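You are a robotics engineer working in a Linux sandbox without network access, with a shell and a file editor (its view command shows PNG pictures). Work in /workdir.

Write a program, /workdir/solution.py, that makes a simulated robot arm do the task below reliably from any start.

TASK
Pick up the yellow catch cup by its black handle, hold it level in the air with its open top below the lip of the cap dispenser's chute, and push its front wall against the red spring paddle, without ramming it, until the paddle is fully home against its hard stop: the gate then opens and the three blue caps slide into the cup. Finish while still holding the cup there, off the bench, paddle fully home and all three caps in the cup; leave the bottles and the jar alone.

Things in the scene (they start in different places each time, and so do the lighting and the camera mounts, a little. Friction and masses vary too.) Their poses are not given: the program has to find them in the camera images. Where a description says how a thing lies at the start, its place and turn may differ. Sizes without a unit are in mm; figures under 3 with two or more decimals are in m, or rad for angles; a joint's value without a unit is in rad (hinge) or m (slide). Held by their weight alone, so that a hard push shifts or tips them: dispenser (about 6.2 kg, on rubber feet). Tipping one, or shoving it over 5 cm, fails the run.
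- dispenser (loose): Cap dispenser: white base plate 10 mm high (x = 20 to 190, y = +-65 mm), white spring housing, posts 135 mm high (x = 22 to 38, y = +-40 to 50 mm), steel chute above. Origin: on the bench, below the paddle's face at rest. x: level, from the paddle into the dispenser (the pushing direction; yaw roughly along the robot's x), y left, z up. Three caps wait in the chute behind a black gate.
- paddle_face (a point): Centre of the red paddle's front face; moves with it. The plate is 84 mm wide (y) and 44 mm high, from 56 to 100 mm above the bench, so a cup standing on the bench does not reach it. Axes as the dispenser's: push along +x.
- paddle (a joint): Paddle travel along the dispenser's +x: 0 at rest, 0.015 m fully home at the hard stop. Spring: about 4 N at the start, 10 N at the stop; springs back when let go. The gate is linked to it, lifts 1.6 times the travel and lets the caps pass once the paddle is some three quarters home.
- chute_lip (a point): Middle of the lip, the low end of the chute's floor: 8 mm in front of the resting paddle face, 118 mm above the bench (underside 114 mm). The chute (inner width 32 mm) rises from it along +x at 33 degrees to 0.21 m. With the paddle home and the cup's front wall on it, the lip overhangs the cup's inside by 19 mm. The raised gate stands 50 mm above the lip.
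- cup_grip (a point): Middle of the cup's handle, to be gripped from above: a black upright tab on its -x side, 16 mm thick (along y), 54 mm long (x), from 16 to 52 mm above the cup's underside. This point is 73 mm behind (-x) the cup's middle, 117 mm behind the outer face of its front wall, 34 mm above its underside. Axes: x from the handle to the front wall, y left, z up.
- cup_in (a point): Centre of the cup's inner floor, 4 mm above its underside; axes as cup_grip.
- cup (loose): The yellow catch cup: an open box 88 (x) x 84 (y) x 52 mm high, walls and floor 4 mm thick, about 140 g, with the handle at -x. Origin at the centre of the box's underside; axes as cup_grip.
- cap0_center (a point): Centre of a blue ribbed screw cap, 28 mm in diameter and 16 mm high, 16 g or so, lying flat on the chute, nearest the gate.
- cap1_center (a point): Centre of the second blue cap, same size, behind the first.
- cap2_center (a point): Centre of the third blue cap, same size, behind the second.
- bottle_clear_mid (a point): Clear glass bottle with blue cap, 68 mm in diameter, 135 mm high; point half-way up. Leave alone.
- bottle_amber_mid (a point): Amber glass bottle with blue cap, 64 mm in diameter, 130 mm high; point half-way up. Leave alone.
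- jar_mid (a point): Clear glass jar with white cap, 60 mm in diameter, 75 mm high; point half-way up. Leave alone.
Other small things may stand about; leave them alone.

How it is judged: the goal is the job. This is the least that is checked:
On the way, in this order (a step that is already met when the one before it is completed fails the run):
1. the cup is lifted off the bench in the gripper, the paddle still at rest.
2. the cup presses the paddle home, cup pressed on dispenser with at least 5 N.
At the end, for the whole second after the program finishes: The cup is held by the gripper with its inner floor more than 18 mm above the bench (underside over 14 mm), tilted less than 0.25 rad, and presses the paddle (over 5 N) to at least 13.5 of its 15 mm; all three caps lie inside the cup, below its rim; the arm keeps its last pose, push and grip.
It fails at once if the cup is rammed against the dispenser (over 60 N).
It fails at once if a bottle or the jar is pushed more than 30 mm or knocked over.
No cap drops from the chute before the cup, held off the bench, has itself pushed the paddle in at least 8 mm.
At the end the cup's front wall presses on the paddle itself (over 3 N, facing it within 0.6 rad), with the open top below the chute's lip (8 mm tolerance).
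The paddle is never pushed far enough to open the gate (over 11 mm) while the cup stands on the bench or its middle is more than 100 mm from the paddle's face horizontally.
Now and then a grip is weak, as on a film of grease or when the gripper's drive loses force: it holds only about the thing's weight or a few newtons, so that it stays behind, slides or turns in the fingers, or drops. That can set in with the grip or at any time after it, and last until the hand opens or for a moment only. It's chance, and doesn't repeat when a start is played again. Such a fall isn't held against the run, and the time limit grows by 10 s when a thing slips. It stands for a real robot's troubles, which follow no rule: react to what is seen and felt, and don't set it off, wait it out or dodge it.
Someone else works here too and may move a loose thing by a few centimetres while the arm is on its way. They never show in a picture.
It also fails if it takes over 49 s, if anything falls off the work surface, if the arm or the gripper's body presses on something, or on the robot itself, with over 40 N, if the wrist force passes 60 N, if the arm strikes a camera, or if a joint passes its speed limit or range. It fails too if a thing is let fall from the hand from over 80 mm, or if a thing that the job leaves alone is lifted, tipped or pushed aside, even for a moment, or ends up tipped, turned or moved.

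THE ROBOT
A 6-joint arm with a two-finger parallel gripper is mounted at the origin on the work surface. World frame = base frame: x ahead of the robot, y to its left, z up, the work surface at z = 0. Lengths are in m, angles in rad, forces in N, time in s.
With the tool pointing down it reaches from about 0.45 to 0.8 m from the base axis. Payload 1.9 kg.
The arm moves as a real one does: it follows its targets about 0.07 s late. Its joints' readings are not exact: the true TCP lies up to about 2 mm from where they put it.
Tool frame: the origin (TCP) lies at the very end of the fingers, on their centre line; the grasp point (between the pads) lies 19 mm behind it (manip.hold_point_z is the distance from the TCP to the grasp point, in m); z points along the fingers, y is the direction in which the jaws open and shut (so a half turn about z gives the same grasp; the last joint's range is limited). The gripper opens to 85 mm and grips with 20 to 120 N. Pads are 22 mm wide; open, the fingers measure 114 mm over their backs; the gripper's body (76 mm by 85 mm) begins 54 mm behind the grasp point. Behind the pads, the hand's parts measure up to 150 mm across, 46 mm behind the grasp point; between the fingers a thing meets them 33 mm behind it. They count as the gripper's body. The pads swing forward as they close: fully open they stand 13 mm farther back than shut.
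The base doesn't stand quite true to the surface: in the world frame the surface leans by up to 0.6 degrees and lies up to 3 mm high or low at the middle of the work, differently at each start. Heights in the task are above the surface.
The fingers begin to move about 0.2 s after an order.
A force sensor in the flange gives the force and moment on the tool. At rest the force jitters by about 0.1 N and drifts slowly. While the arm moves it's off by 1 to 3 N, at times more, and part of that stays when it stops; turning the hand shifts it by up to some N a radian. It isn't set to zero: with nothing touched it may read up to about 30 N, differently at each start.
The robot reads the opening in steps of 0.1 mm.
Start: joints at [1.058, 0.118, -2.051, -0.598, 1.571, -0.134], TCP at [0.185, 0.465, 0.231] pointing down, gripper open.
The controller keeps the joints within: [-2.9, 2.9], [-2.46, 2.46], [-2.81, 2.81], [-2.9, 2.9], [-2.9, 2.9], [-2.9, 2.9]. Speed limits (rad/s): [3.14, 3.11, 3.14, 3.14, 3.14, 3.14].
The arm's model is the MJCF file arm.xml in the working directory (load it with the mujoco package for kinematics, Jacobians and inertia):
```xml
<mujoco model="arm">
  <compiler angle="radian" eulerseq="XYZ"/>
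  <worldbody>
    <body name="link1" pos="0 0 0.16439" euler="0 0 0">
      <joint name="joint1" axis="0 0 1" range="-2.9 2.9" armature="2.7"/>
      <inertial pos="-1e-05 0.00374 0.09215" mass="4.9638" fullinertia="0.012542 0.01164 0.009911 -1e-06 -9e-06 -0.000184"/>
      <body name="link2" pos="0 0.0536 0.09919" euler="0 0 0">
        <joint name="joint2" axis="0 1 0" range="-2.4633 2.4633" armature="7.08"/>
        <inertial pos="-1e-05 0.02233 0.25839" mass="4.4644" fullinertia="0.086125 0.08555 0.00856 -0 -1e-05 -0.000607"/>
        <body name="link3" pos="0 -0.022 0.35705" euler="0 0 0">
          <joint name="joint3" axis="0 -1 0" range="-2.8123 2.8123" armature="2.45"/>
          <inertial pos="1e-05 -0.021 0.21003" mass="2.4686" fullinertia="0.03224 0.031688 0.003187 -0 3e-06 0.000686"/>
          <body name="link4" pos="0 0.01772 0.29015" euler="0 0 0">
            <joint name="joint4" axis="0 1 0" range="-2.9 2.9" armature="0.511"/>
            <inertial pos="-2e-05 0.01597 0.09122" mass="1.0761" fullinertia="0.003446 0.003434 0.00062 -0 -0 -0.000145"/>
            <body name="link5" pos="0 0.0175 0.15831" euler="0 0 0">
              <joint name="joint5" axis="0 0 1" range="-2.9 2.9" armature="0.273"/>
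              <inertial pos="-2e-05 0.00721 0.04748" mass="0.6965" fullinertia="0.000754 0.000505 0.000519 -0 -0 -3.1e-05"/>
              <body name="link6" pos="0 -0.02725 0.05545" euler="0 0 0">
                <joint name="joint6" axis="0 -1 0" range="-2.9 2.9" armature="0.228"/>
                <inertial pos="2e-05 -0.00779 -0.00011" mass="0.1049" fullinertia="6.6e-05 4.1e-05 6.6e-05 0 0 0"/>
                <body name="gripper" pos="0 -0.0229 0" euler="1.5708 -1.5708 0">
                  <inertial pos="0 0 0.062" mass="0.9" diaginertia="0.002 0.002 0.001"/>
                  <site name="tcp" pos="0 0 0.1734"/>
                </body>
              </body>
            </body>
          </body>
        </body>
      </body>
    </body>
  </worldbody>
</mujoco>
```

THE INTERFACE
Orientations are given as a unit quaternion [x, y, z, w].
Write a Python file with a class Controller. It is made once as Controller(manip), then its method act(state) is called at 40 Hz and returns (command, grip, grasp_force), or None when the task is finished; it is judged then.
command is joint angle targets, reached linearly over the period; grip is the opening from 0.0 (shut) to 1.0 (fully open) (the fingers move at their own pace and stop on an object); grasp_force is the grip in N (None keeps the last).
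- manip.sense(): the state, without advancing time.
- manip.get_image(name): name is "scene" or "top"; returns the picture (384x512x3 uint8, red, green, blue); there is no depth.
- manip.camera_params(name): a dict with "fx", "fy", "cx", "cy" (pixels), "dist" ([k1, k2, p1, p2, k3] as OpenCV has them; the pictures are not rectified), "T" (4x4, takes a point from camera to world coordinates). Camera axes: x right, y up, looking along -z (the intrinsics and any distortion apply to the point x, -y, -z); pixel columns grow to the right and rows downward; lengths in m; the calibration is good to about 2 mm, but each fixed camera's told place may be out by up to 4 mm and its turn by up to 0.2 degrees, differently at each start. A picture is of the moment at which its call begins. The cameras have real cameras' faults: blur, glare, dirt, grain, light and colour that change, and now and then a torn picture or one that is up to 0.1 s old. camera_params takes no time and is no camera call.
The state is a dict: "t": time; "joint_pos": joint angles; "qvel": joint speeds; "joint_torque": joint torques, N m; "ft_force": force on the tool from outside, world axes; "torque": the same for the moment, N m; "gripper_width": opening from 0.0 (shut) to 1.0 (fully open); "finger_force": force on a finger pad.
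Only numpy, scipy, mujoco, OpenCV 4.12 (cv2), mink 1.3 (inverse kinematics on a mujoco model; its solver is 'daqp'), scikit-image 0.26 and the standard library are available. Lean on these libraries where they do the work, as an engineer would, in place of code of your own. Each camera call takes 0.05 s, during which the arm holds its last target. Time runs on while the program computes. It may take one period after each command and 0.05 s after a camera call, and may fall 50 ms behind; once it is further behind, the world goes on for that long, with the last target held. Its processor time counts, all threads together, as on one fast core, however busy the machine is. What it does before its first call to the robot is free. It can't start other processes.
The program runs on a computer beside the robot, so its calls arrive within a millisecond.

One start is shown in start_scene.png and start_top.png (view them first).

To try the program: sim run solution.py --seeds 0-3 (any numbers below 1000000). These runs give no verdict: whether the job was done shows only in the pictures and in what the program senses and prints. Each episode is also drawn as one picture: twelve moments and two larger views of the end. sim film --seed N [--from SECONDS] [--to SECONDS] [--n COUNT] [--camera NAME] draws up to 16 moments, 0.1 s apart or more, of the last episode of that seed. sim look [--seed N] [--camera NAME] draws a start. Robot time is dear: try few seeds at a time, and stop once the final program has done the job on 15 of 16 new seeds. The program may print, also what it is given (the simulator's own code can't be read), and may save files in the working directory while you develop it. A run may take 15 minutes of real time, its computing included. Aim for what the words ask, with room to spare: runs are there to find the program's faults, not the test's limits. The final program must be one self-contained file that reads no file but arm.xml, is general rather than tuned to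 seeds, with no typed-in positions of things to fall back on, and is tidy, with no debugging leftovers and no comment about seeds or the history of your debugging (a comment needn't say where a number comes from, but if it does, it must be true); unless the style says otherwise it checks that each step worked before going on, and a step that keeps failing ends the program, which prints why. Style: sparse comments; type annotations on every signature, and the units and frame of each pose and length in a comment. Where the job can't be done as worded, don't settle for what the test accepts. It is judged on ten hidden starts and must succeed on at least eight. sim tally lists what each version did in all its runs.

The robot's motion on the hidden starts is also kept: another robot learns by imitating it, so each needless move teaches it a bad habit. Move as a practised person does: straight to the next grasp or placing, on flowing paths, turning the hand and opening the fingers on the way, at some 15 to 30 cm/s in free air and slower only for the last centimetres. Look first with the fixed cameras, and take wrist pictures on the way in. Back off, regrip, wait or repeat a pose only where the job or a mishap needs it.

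View /workdir/start_scene.png

View /workdir/start_top.png

```bash
cd /workdir; ls -la; cat arm.xml | head -5; sim --help; sim run --help; sim look --help; sim film --help; nproc
```

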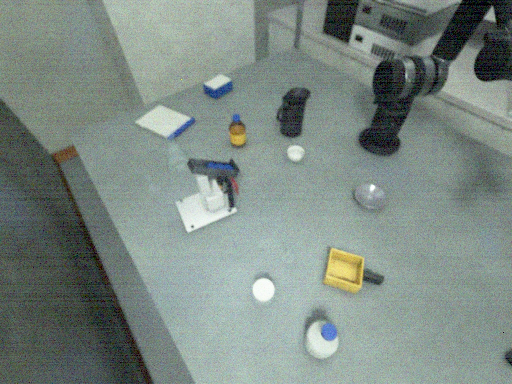

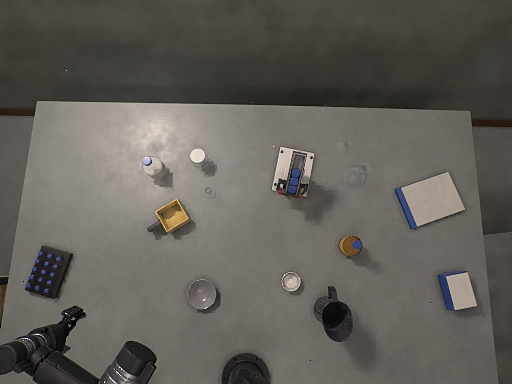

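```text
total 656
drwxr-xr-x  3 agent agent   4096 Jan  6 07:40 .
drwxr-xr-x 23 root  root    4096 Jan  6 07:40 ..
-rw-r--r--  1 agent agent   2075 Jan  1  1970 arm.xml
drwxr-xr-x  2 agent agent   4096 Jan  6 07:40 pics
-rw-r--r--  1 agent agent 419229 Jan  1  1970 start_scene.png
-rw-r--r--  1 agent agent 230223 Jan  1  1970 start_top.png
<mujoco model="arm">
  <compiler angle="radian" eulerseq="XYZ"/>
  <worldbody>
    <body name="link1" pos="0 0 0.16439" euler="0 0 0">
      <joint name="joint1" axis="0 0 1" range="-2.9 2.9" armature="2.7"/>
usage: sim [-h] {run,look,film,tally} ...

positional arguments:
  {run,look,film,tally}

options:
  -h, --help            show this help message and exit
usage: sim run [-h] [--seeds SEEDS] [--film] program

positional arguments:
  program

options:
  -h, --help     show this help message and exit
  --seeds SEEDS
  --film
usage: sim look [-h] [--seed SEED] [--camera CAMERA]

options:
  -h, --help       show this help message and exit
  --seed SEED
  --camera CAMERA
usage: sim film [-h] [--seed SEED] [--from START] [--to STOP] [--n N]
                [--camera CAMERA]

options:
  -h, --help       show this help message and exit
  --seed SEED
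  --from START
  --to STOP
  --n N
  --camera CAMERA
4
```

```bash
cd /workdir; mkdir -p data; cat > cap.py <<'E'
import numpy as np, pickle, time, os
class Controller:
    def __init__(s, manip):
        s.m=manip
    def act(s, st):
        m=s.m
        d={'st':st}
        for n in ('top','scene'):
            d[n]=[m.get_image(n) for _ in range(5)]
            d[n+'_p']=m.camera_params(n)
        k=len(os.listdir('data'))
        pickle.dump(d,open(f'data/{k}.pkl','wb'))
        print(k,st,d['top_p'],d['scene_p'],[a for a in dir(m) if a[0]!='_'], m.hold_point_z)
        return None
E
sim run cap.py --seeds 0; sim look --seed 1; ls -la pics data
```

```text
seed 0: ran (1.8 s)
  peaks (forces smoothed over 0.04 s; joint_speed as a share of its limit): {'wrist_N': 0.02, 'joint_speed': 0.0}
  printed:
    0 {'t': 0.0, 'joint_pos': array([ 1.05799748,  0.11820449, -2.0513812 , -0.59755919,  1.57080147,
           -0.13400968]), 'qvel': array([ 0.00141065, -0.00067562, -0.00249722, -0.00200806, -0.00194864,
            0.00033473]), 'joint_torque': array([-1.85107866e-02, -2.53105046e+01,  1.51056140e+01, -4.40743353e+00,
           -9.15839067e-03,  7.28688025e-03]), 'ft_force': array([  7.24858793,  13.81607291, -23.13453992]), 'torque': array([ 0.33371793, -0.42087315, -0.14616717]), 'finger_force': 0.0, 'gripper_width': 0.9998360655737705} {'fx': 345.69066666666663, 'fy': 345.25333333333333, 'cx': 259.22266666666667, 'cy': 191.72933333333333, 'dist': array([-0.0562 ,  0.06441,  0.0006 ,  0.00081, -0.02084]), 'T': array([[-0.0058836 ,  0.98533289, -0.17054171,  0.40362758],
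           [-0.99997618, -0.00641298, -0.00255336, -0.04777653],
           [-0.00360959,  0.17052263,  0.98534715,  1.24911609],
           [ 0.        ,  0.        ,  0.        ,  1.        ]])} {'fx': 263.6088888888889, 'fy': 263.6088888888889, 'cx': 255.5, 'cy': 191.5, 'dist': array([-0.0091,  0.0116,  0.    ,  0.    ,  0.    ]), 'T': array([[-0.82421351, -0.4522259 ,  0.34082814,  0.85553867],
           [ 0.56619585, -0.66843705,  0.48230092,  0.35199964],
           [ 0.00971319,  0.59049441,  0.80698327,  0.75398065],
           [ 0.        ,  0.        ,  0.        ,  1.        ]])} ['IKError', 'camera_params', 'get_image', 'hold_point_z', 'sense'] 0.0187
1 run
picture: /workdir/pics/look_1.png
data:
total 5772
drwxr-xr-x 2 agent agent    4096 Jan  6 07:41 .
drwxr-xr-x 4 agent agent    4096 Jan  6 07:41 ..
-rw-r--r-- 1 agent agent 5899968 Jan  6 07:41 0.pkl

pics:
total 208
drwxr-xr-x 2 agent agent   4096 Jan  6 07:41 .
drwxr-xr-x 4 agent agent   4096 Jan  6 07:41 ..
-rw-r--r-- 1 agent agent 202036 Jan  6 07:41 look_1.png
```

```bash
cd /workdir; sim run cap.py --seeds 1-11 | grep -E "^seed|^    [0-9]+ " | cut -c1-40; cat > v.py <<'E'
import pickle,cv2,numpy as np
D=[pickle.load(open(f'data/{k}.pkl','rb')) for k in range(12)]
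for n in('top','scene'):
    im=np.vstack([np.hstack([D[r*3+c][n][0] for c in range(3)]) for r in range(4)])
    cv2.imwrite(f'pics/all_{n}.png',im[...,::-1])
    for d in D: print(np.round(d[n+'_p']['T'][:3,3],3),np.round(d[n+'_p']['T'][:3,2],3),d[n+'_p']['fx'])
E
python v.py
```

View /workdir/pics/all_top.png

View /workdir/pics/all_scene.png

View /workdir/pics/look_1.png

```text
seed 1: ran (1.8 s)
    1 {'t': 0.0, 'joint_pos': array([ 1.
seed 2: ran (1.8 s)
    3 {'t': 0.0, 'joint_pos': array([ 1.
seed 3: ran (1.8 s)
    2 {'t': 0.0, 'joint_pos': array([ 1.
seed 4: ran (1.8 s)
    4 {'t': 0.0, 'joint_pos': array([ 1.
seed 5: ran (1.8 s)
    5 {'t': 0.0, 'joint_pos': array([ 1.
seed 6: ran (1.8 s)
    6 {'t': 0.0, 'joint_pos': array([ 1.
seed 7: ran (1.8 s)
    7 {'t': 0.0, 'joint_pos': array([ 1.
seed 8: ran (1.8 s)
    8 {'t': 0.0, 'joint_pos': array([ 1.
seed 9: ran (1.8 s)
    9 {'t': 0.0, 'joint_pos': array([ 1.
seed 10: ran (1.8 s)
    11 {'t': 0.0, 'joint_pos': array([ 1
seed 11: ran (1.8 s)
    10 {'t': 0.0, 'joint_pos': array([ 1
[ 0.404 -0.048  1.249] [-0.171 -0.003  0.985] 345.69066666666663
[ 0.399 -0.03   1.271] [-0.171  0.001  0.985] 345.69066666666663
[ 0.399 -0.034  1.269] [-0.154 -0.014  0.988] 345.69066666666663
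[ 0.396 -0.022  1.271] [-0.175  0.018  0.984] 345.69066666666663
[ 0.397 -0.042  1.278] [-0.175 -0.014  0.985] 345.69066666666663
[ 0.398 -0.029  1.26 ] [-0.166  0.01   0.986] 345.69066666666663
[ 0.434 -0.047  1.265] [-0.147 -0.001  0.989] 345.69066666666663
[ 0.38  -0.05   1.253] [-0.186 -0.025  0.982] 345.69066666666663
[ 0.424 -0.02   1.264] [-0.15   0.026  0.988] 345.69066666666663
[ 0.405 -0.028  1.273] [-0.172  0.008  0.985] 345.69066666666663
[ 0.39  -0.034  1.275] [-0.175 -0.01   0.985] 345.69066666666663
[ 0.433 -0.044  1.282] [-0.125  0.004  0.992] 345.69066666666663
[0.856 0.352 0.754] [0.341 0.482 0.807] 263.6088888888889
[0.863 0.335 0.71 ] [0.369 0.471 0.801] 263.6088888888889
[0.867 0.343 0.74 ] [0.341 0.488 0.804] 263.6088888888889
[0.874 0.356 0.74 ] [0.343 0.503 0.793] 263.6088888888889
[0.876 0.372 0.737] [0.381 0.491 0.783] 263.6088888888889
[0.861 0.336 0.738] [0.333 0.491 0.805] 263.6088888888889
[0.862 0.347 0.743] [0.352 0.475 0.807] 263.6088888888889
[0.847 0.332 0.717] [0.333 0.501 0.799] 263.6088888888889
[0.89  0.355 0.71 ] [0.4   0.519 0.756] 263.6088888888889
[0.869 0.365 0.719] [0.349 0.515 0.783] 263.6088888888889
[0.848 0.374 0.733] [0.344 0.508 0.789] 263.6088888888889
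[0.864 0.356 0.735] [0.323 0.491 0.809] 263.6088888888889
```

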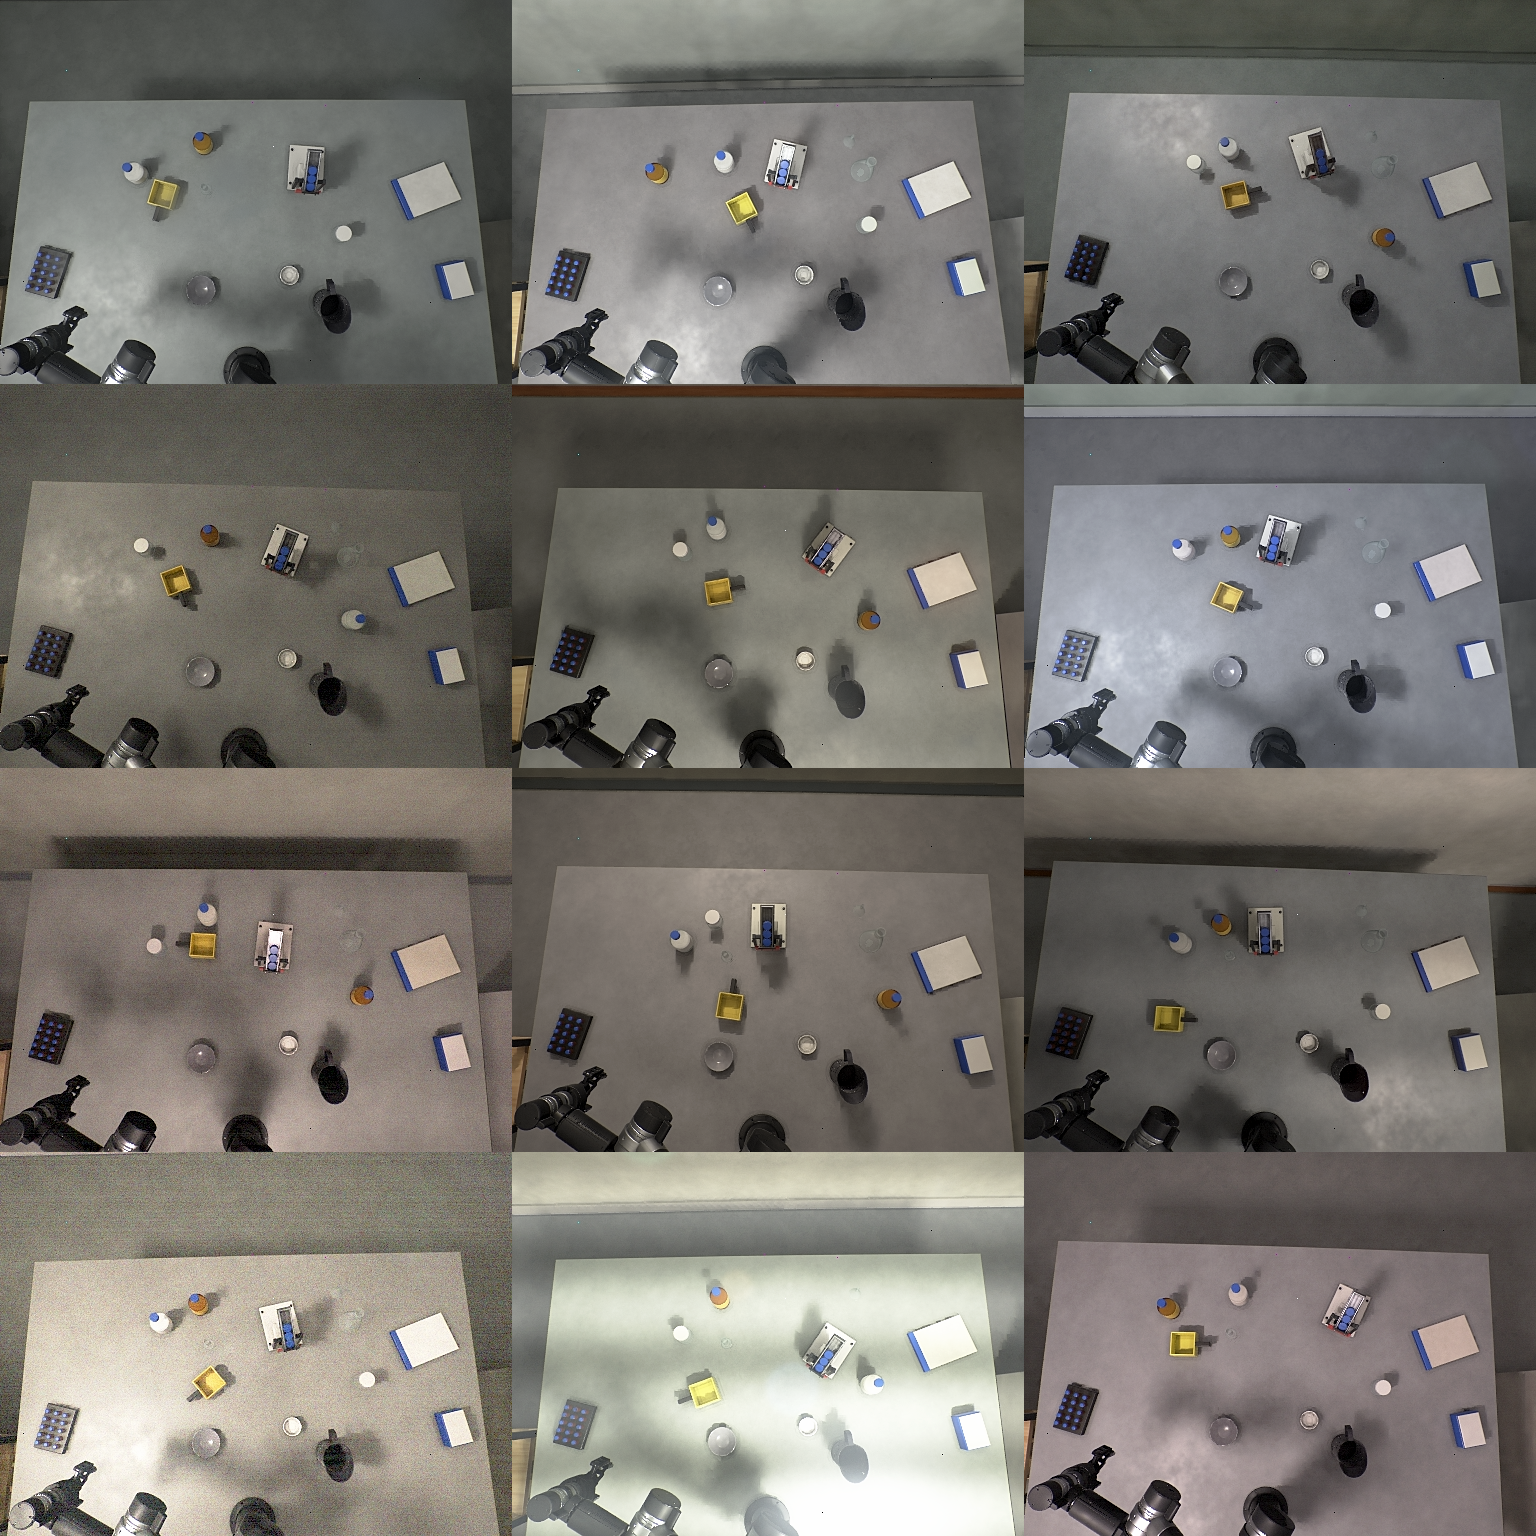

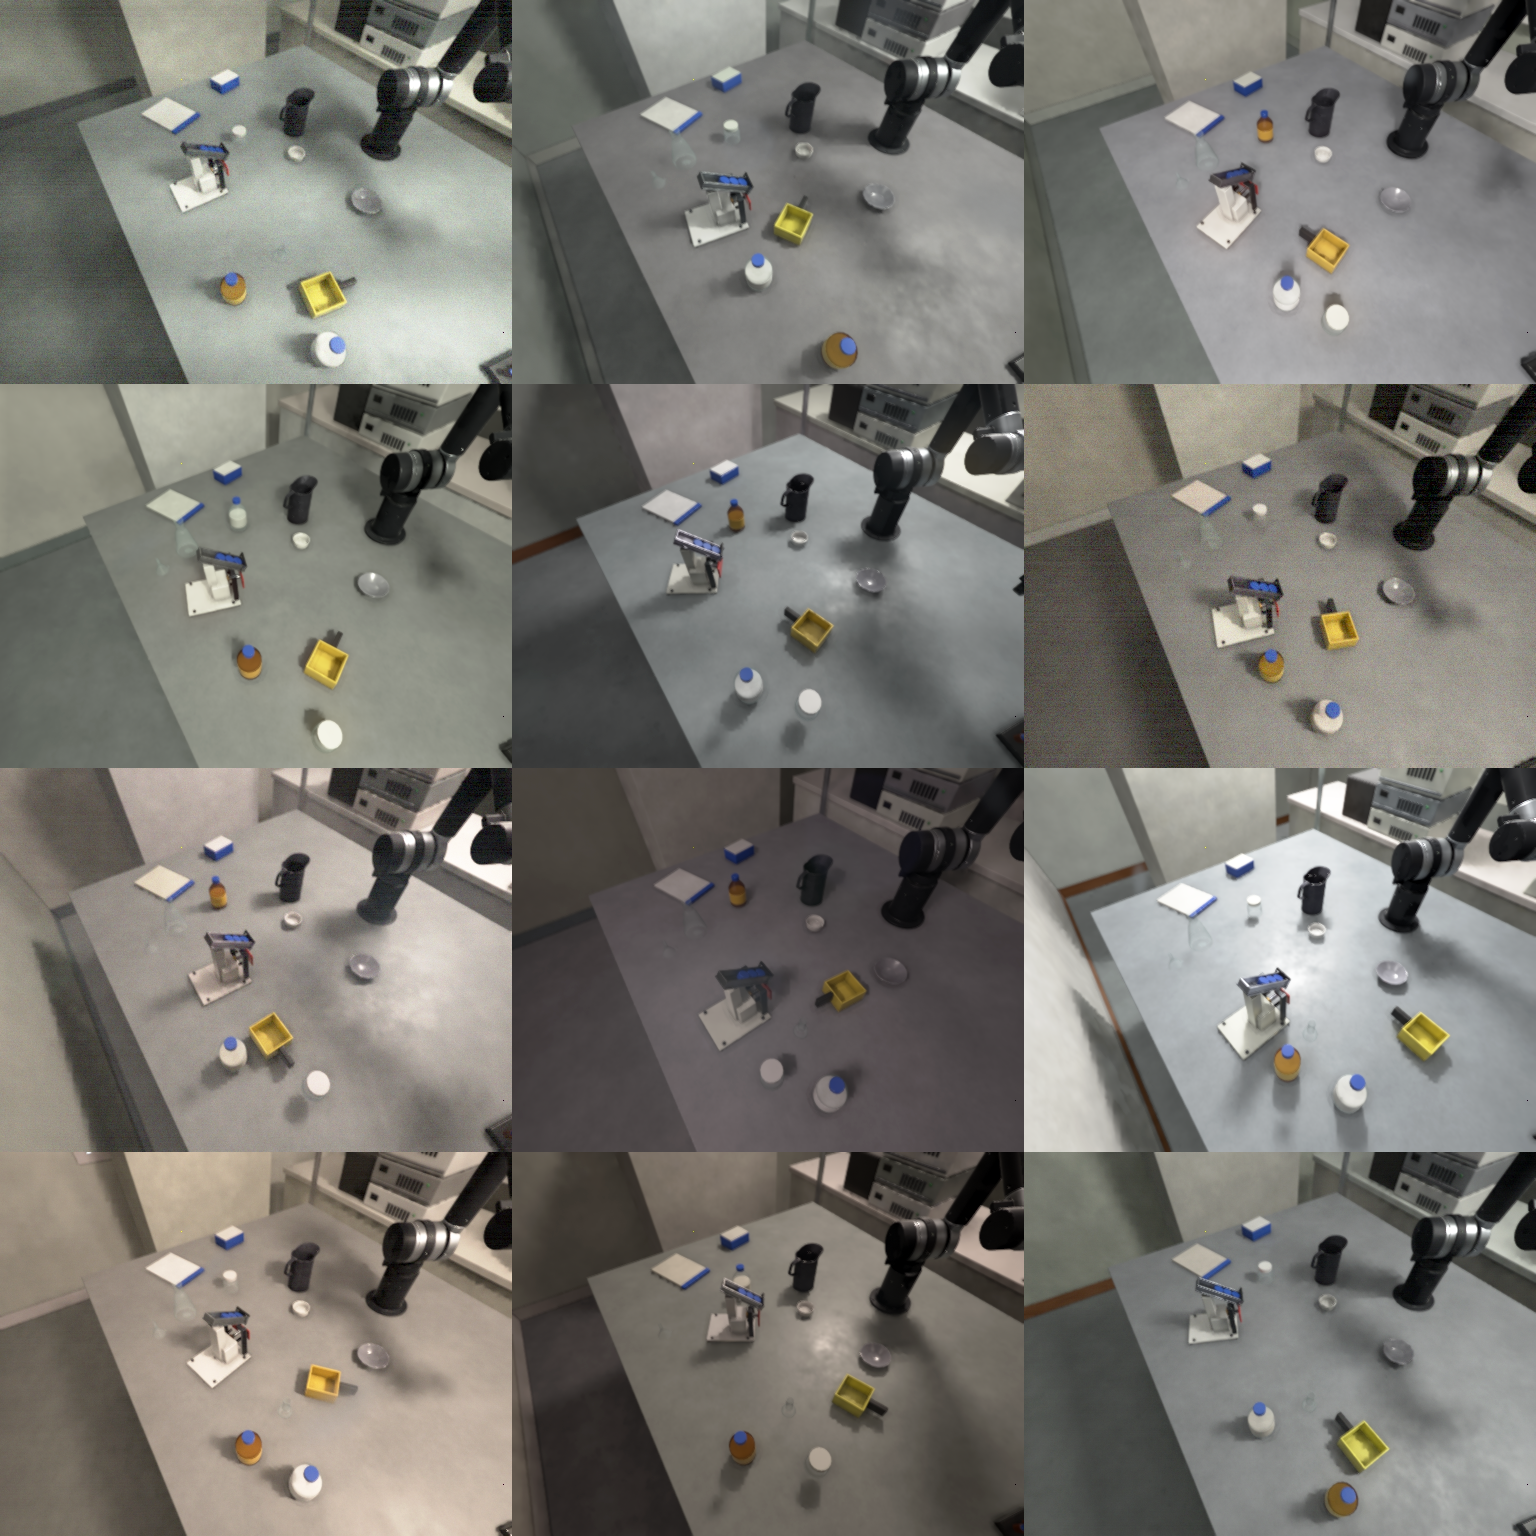

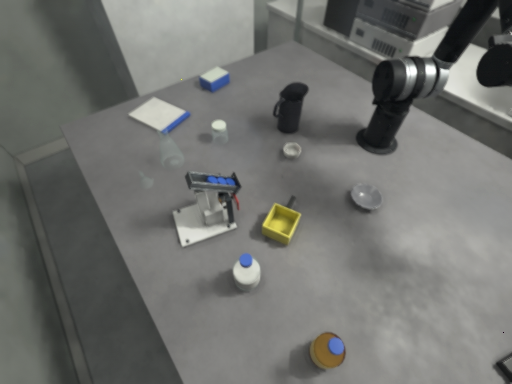

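```bash
cd /workdir; cat > v2.py <<'E'
import pickle,cv2,numpy as np
D=[pickle.load(open(f'data/{k}.pkl','rb')) for k in range(12)]
def crop(im,c,r=45,s=5):
    return cv2.resize(cv2.getRectSubPix(im,(2*r,2*r),c),None,fx=s,fy=s,interpolation=cv2.INTER_CUBIC)
C={0:[(308,170),(163,197),(202,177),(325,295)],1:[(275,165),(230,210),(208,208),(282,220)],4:[(318,165),(210,208),(185,180),(298,243)],8:[(243,163),(148,250),(230,243),(396,265)]}
rows=[]
for k,c in C.items():
    t=np.mean(D[k]['top'],0).astype(np.uint8);s=np.mean(D[k]['scene'],0).astype(np.uint8)
    rows.append(np.hstack([crop(t,c[0]),crop(t,c[1]),crop(s,c[2]),crop(s,c[3])]))
cv2.imwrite('pics/z.png',np.vstack(rows)[...,::-1])
E
python v2.py
```

View /workdir/pics/z.png

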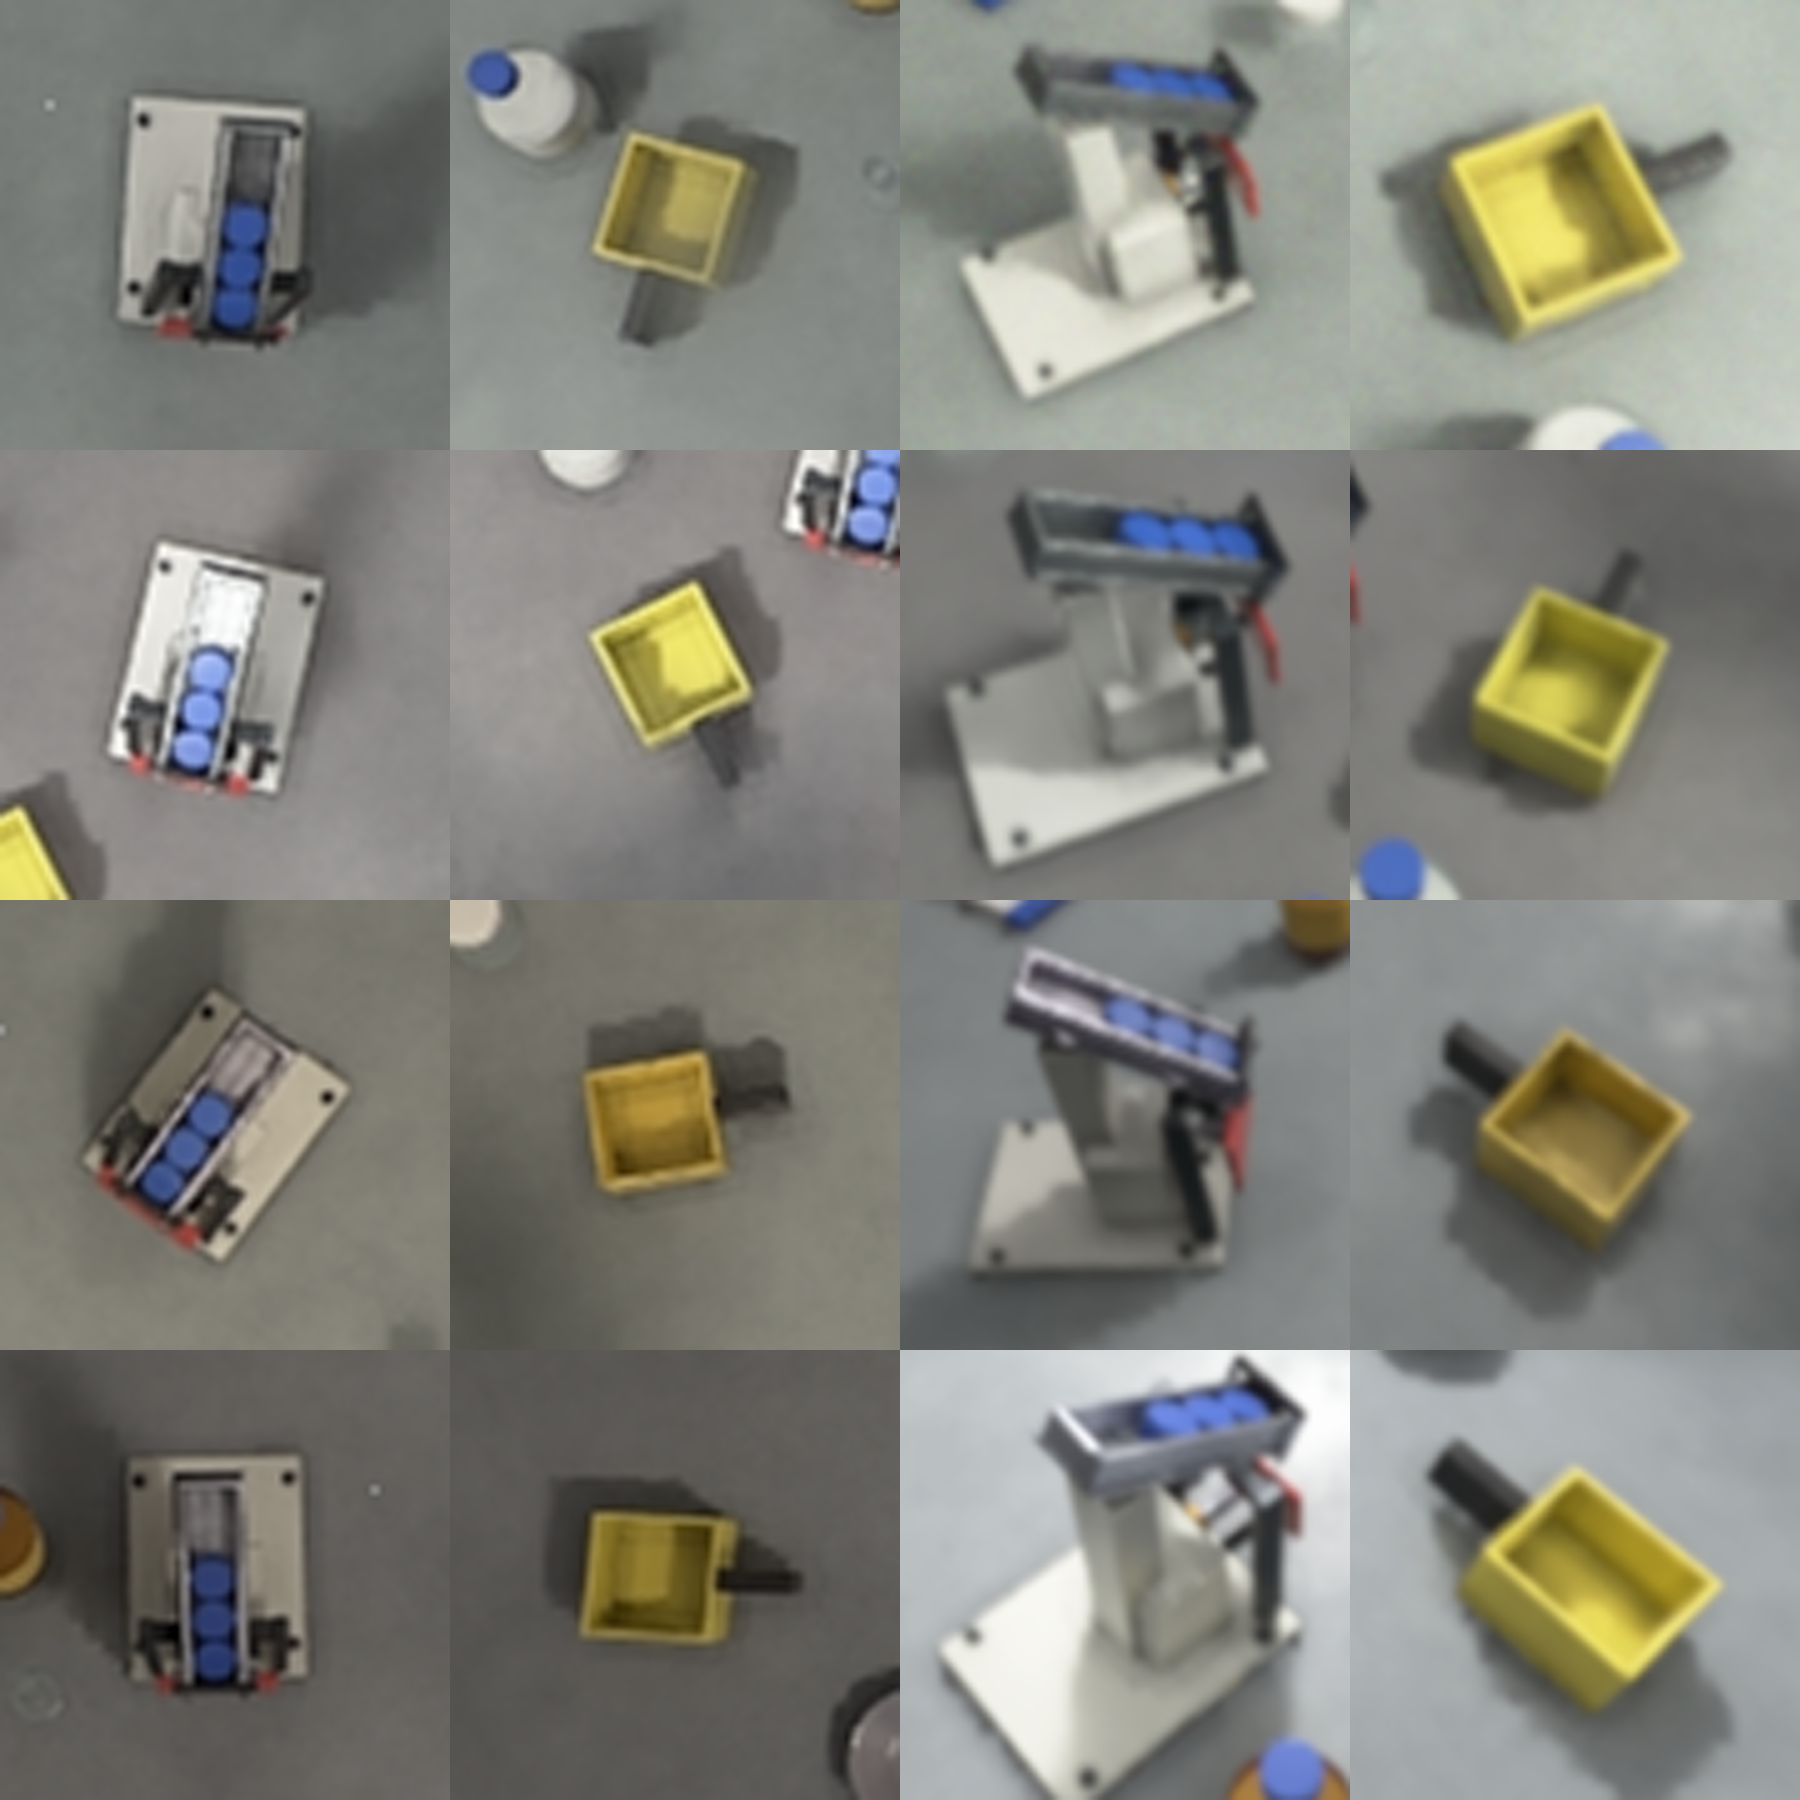

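```bash
cd /workdir; cat > v3.py <<'E'
import pickle,cv2,numpy as np
D=[pickle.load(open(f'data/{k}.pkl','rb')) for k in range(12)]
for n in('top','scene'):
    rows=[]
    for k in (0,3,4,6,7,9,10,8):
        im=cv2.GaussianBlur(D[k][n][0].astype(np.float32),(0,0),0.7)
        med=np.median(im[130:330:4,130:400:4].reshape(-1,3),0)
        im=im/med; r,g,b=im.transpose(2,0,1); mx=im.max(2)+0.15
        o=np.dstack([(b-np.maximum(r,g))/mx,(np.minimum(r,g)-b)/mx,(r-np.maximum(g,b))/mx])
        o=o[100:300,120:400] if n=='top' else o[130:330,140:420]
        rows.append(cv2.resize(np.clip(o*2*255,0,255).astype(np.uint8),None,fx=1.7,fy=1.7))
    cv2.imwrite(f'pics/c_{n}.png',np.vstack([np.hstack(rows[:4]),np.hstack(rows[4:])]))
    for d in D: print(n,[round(float(np.abs(d[n][i].astype(float)-d[n][0]).mean()),1) for i in range(1,5)])
cv2.imwrite('pics/c.png',np.vstack([cv2.imread('pics/c_top.png'),cv2.imread('pics/c_scene.png')]))
E
python v3.py
```

View /workdir/pics/c.png

```text
top [0.9, 1.9, 0.9, 1.0]
top [1.8, 1.8, 1.8, 1.8]
top [1.9, 1.9, 1.9, 1.9]
top [6.8, 6.6, 6.4, 7.1]
top [4.9, 3.7, 2.2, 6.0]
top [2.4, 1.7, 2.4, 1.5]
top [8.3, 7.6, 7.2, 8.6]
top [1.1, 1.1, 1.3, 1.4]
top [7.5, 6.3, 2.6, 8.4]
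top [13.2, 12.0, 12.1, 11.9]
top [23.7, 17.5, 7.9, 29.8]
top [2.4, 2.1, 2.1, 2.1]
scene [17.6, 11.1, 16.0, 16.6]
scene [4.7, 3.0, 4.5, 4.4]
scene [4.5, 2.6, 3.9, 5.0]
scene [3.5, 1.9, 3.1, 3.2]
scene [7.9, 4.5, 7.1, 7.4]
scene [7.9, 6.9, 7.2, 7.2]
scene [3.4, 3.4, 3.5, 3.5]
scene [1.0, 0.6, 4.3, 2.2]
scene [0.1, 0.1, 4.6, 0.1]
scene [1.5, 1.5, 1.5, 2.4]
scene [0.2, 0.2, 1.9, 1.8]
scene [1.0, 3.0, 3.0, 3.0]
```

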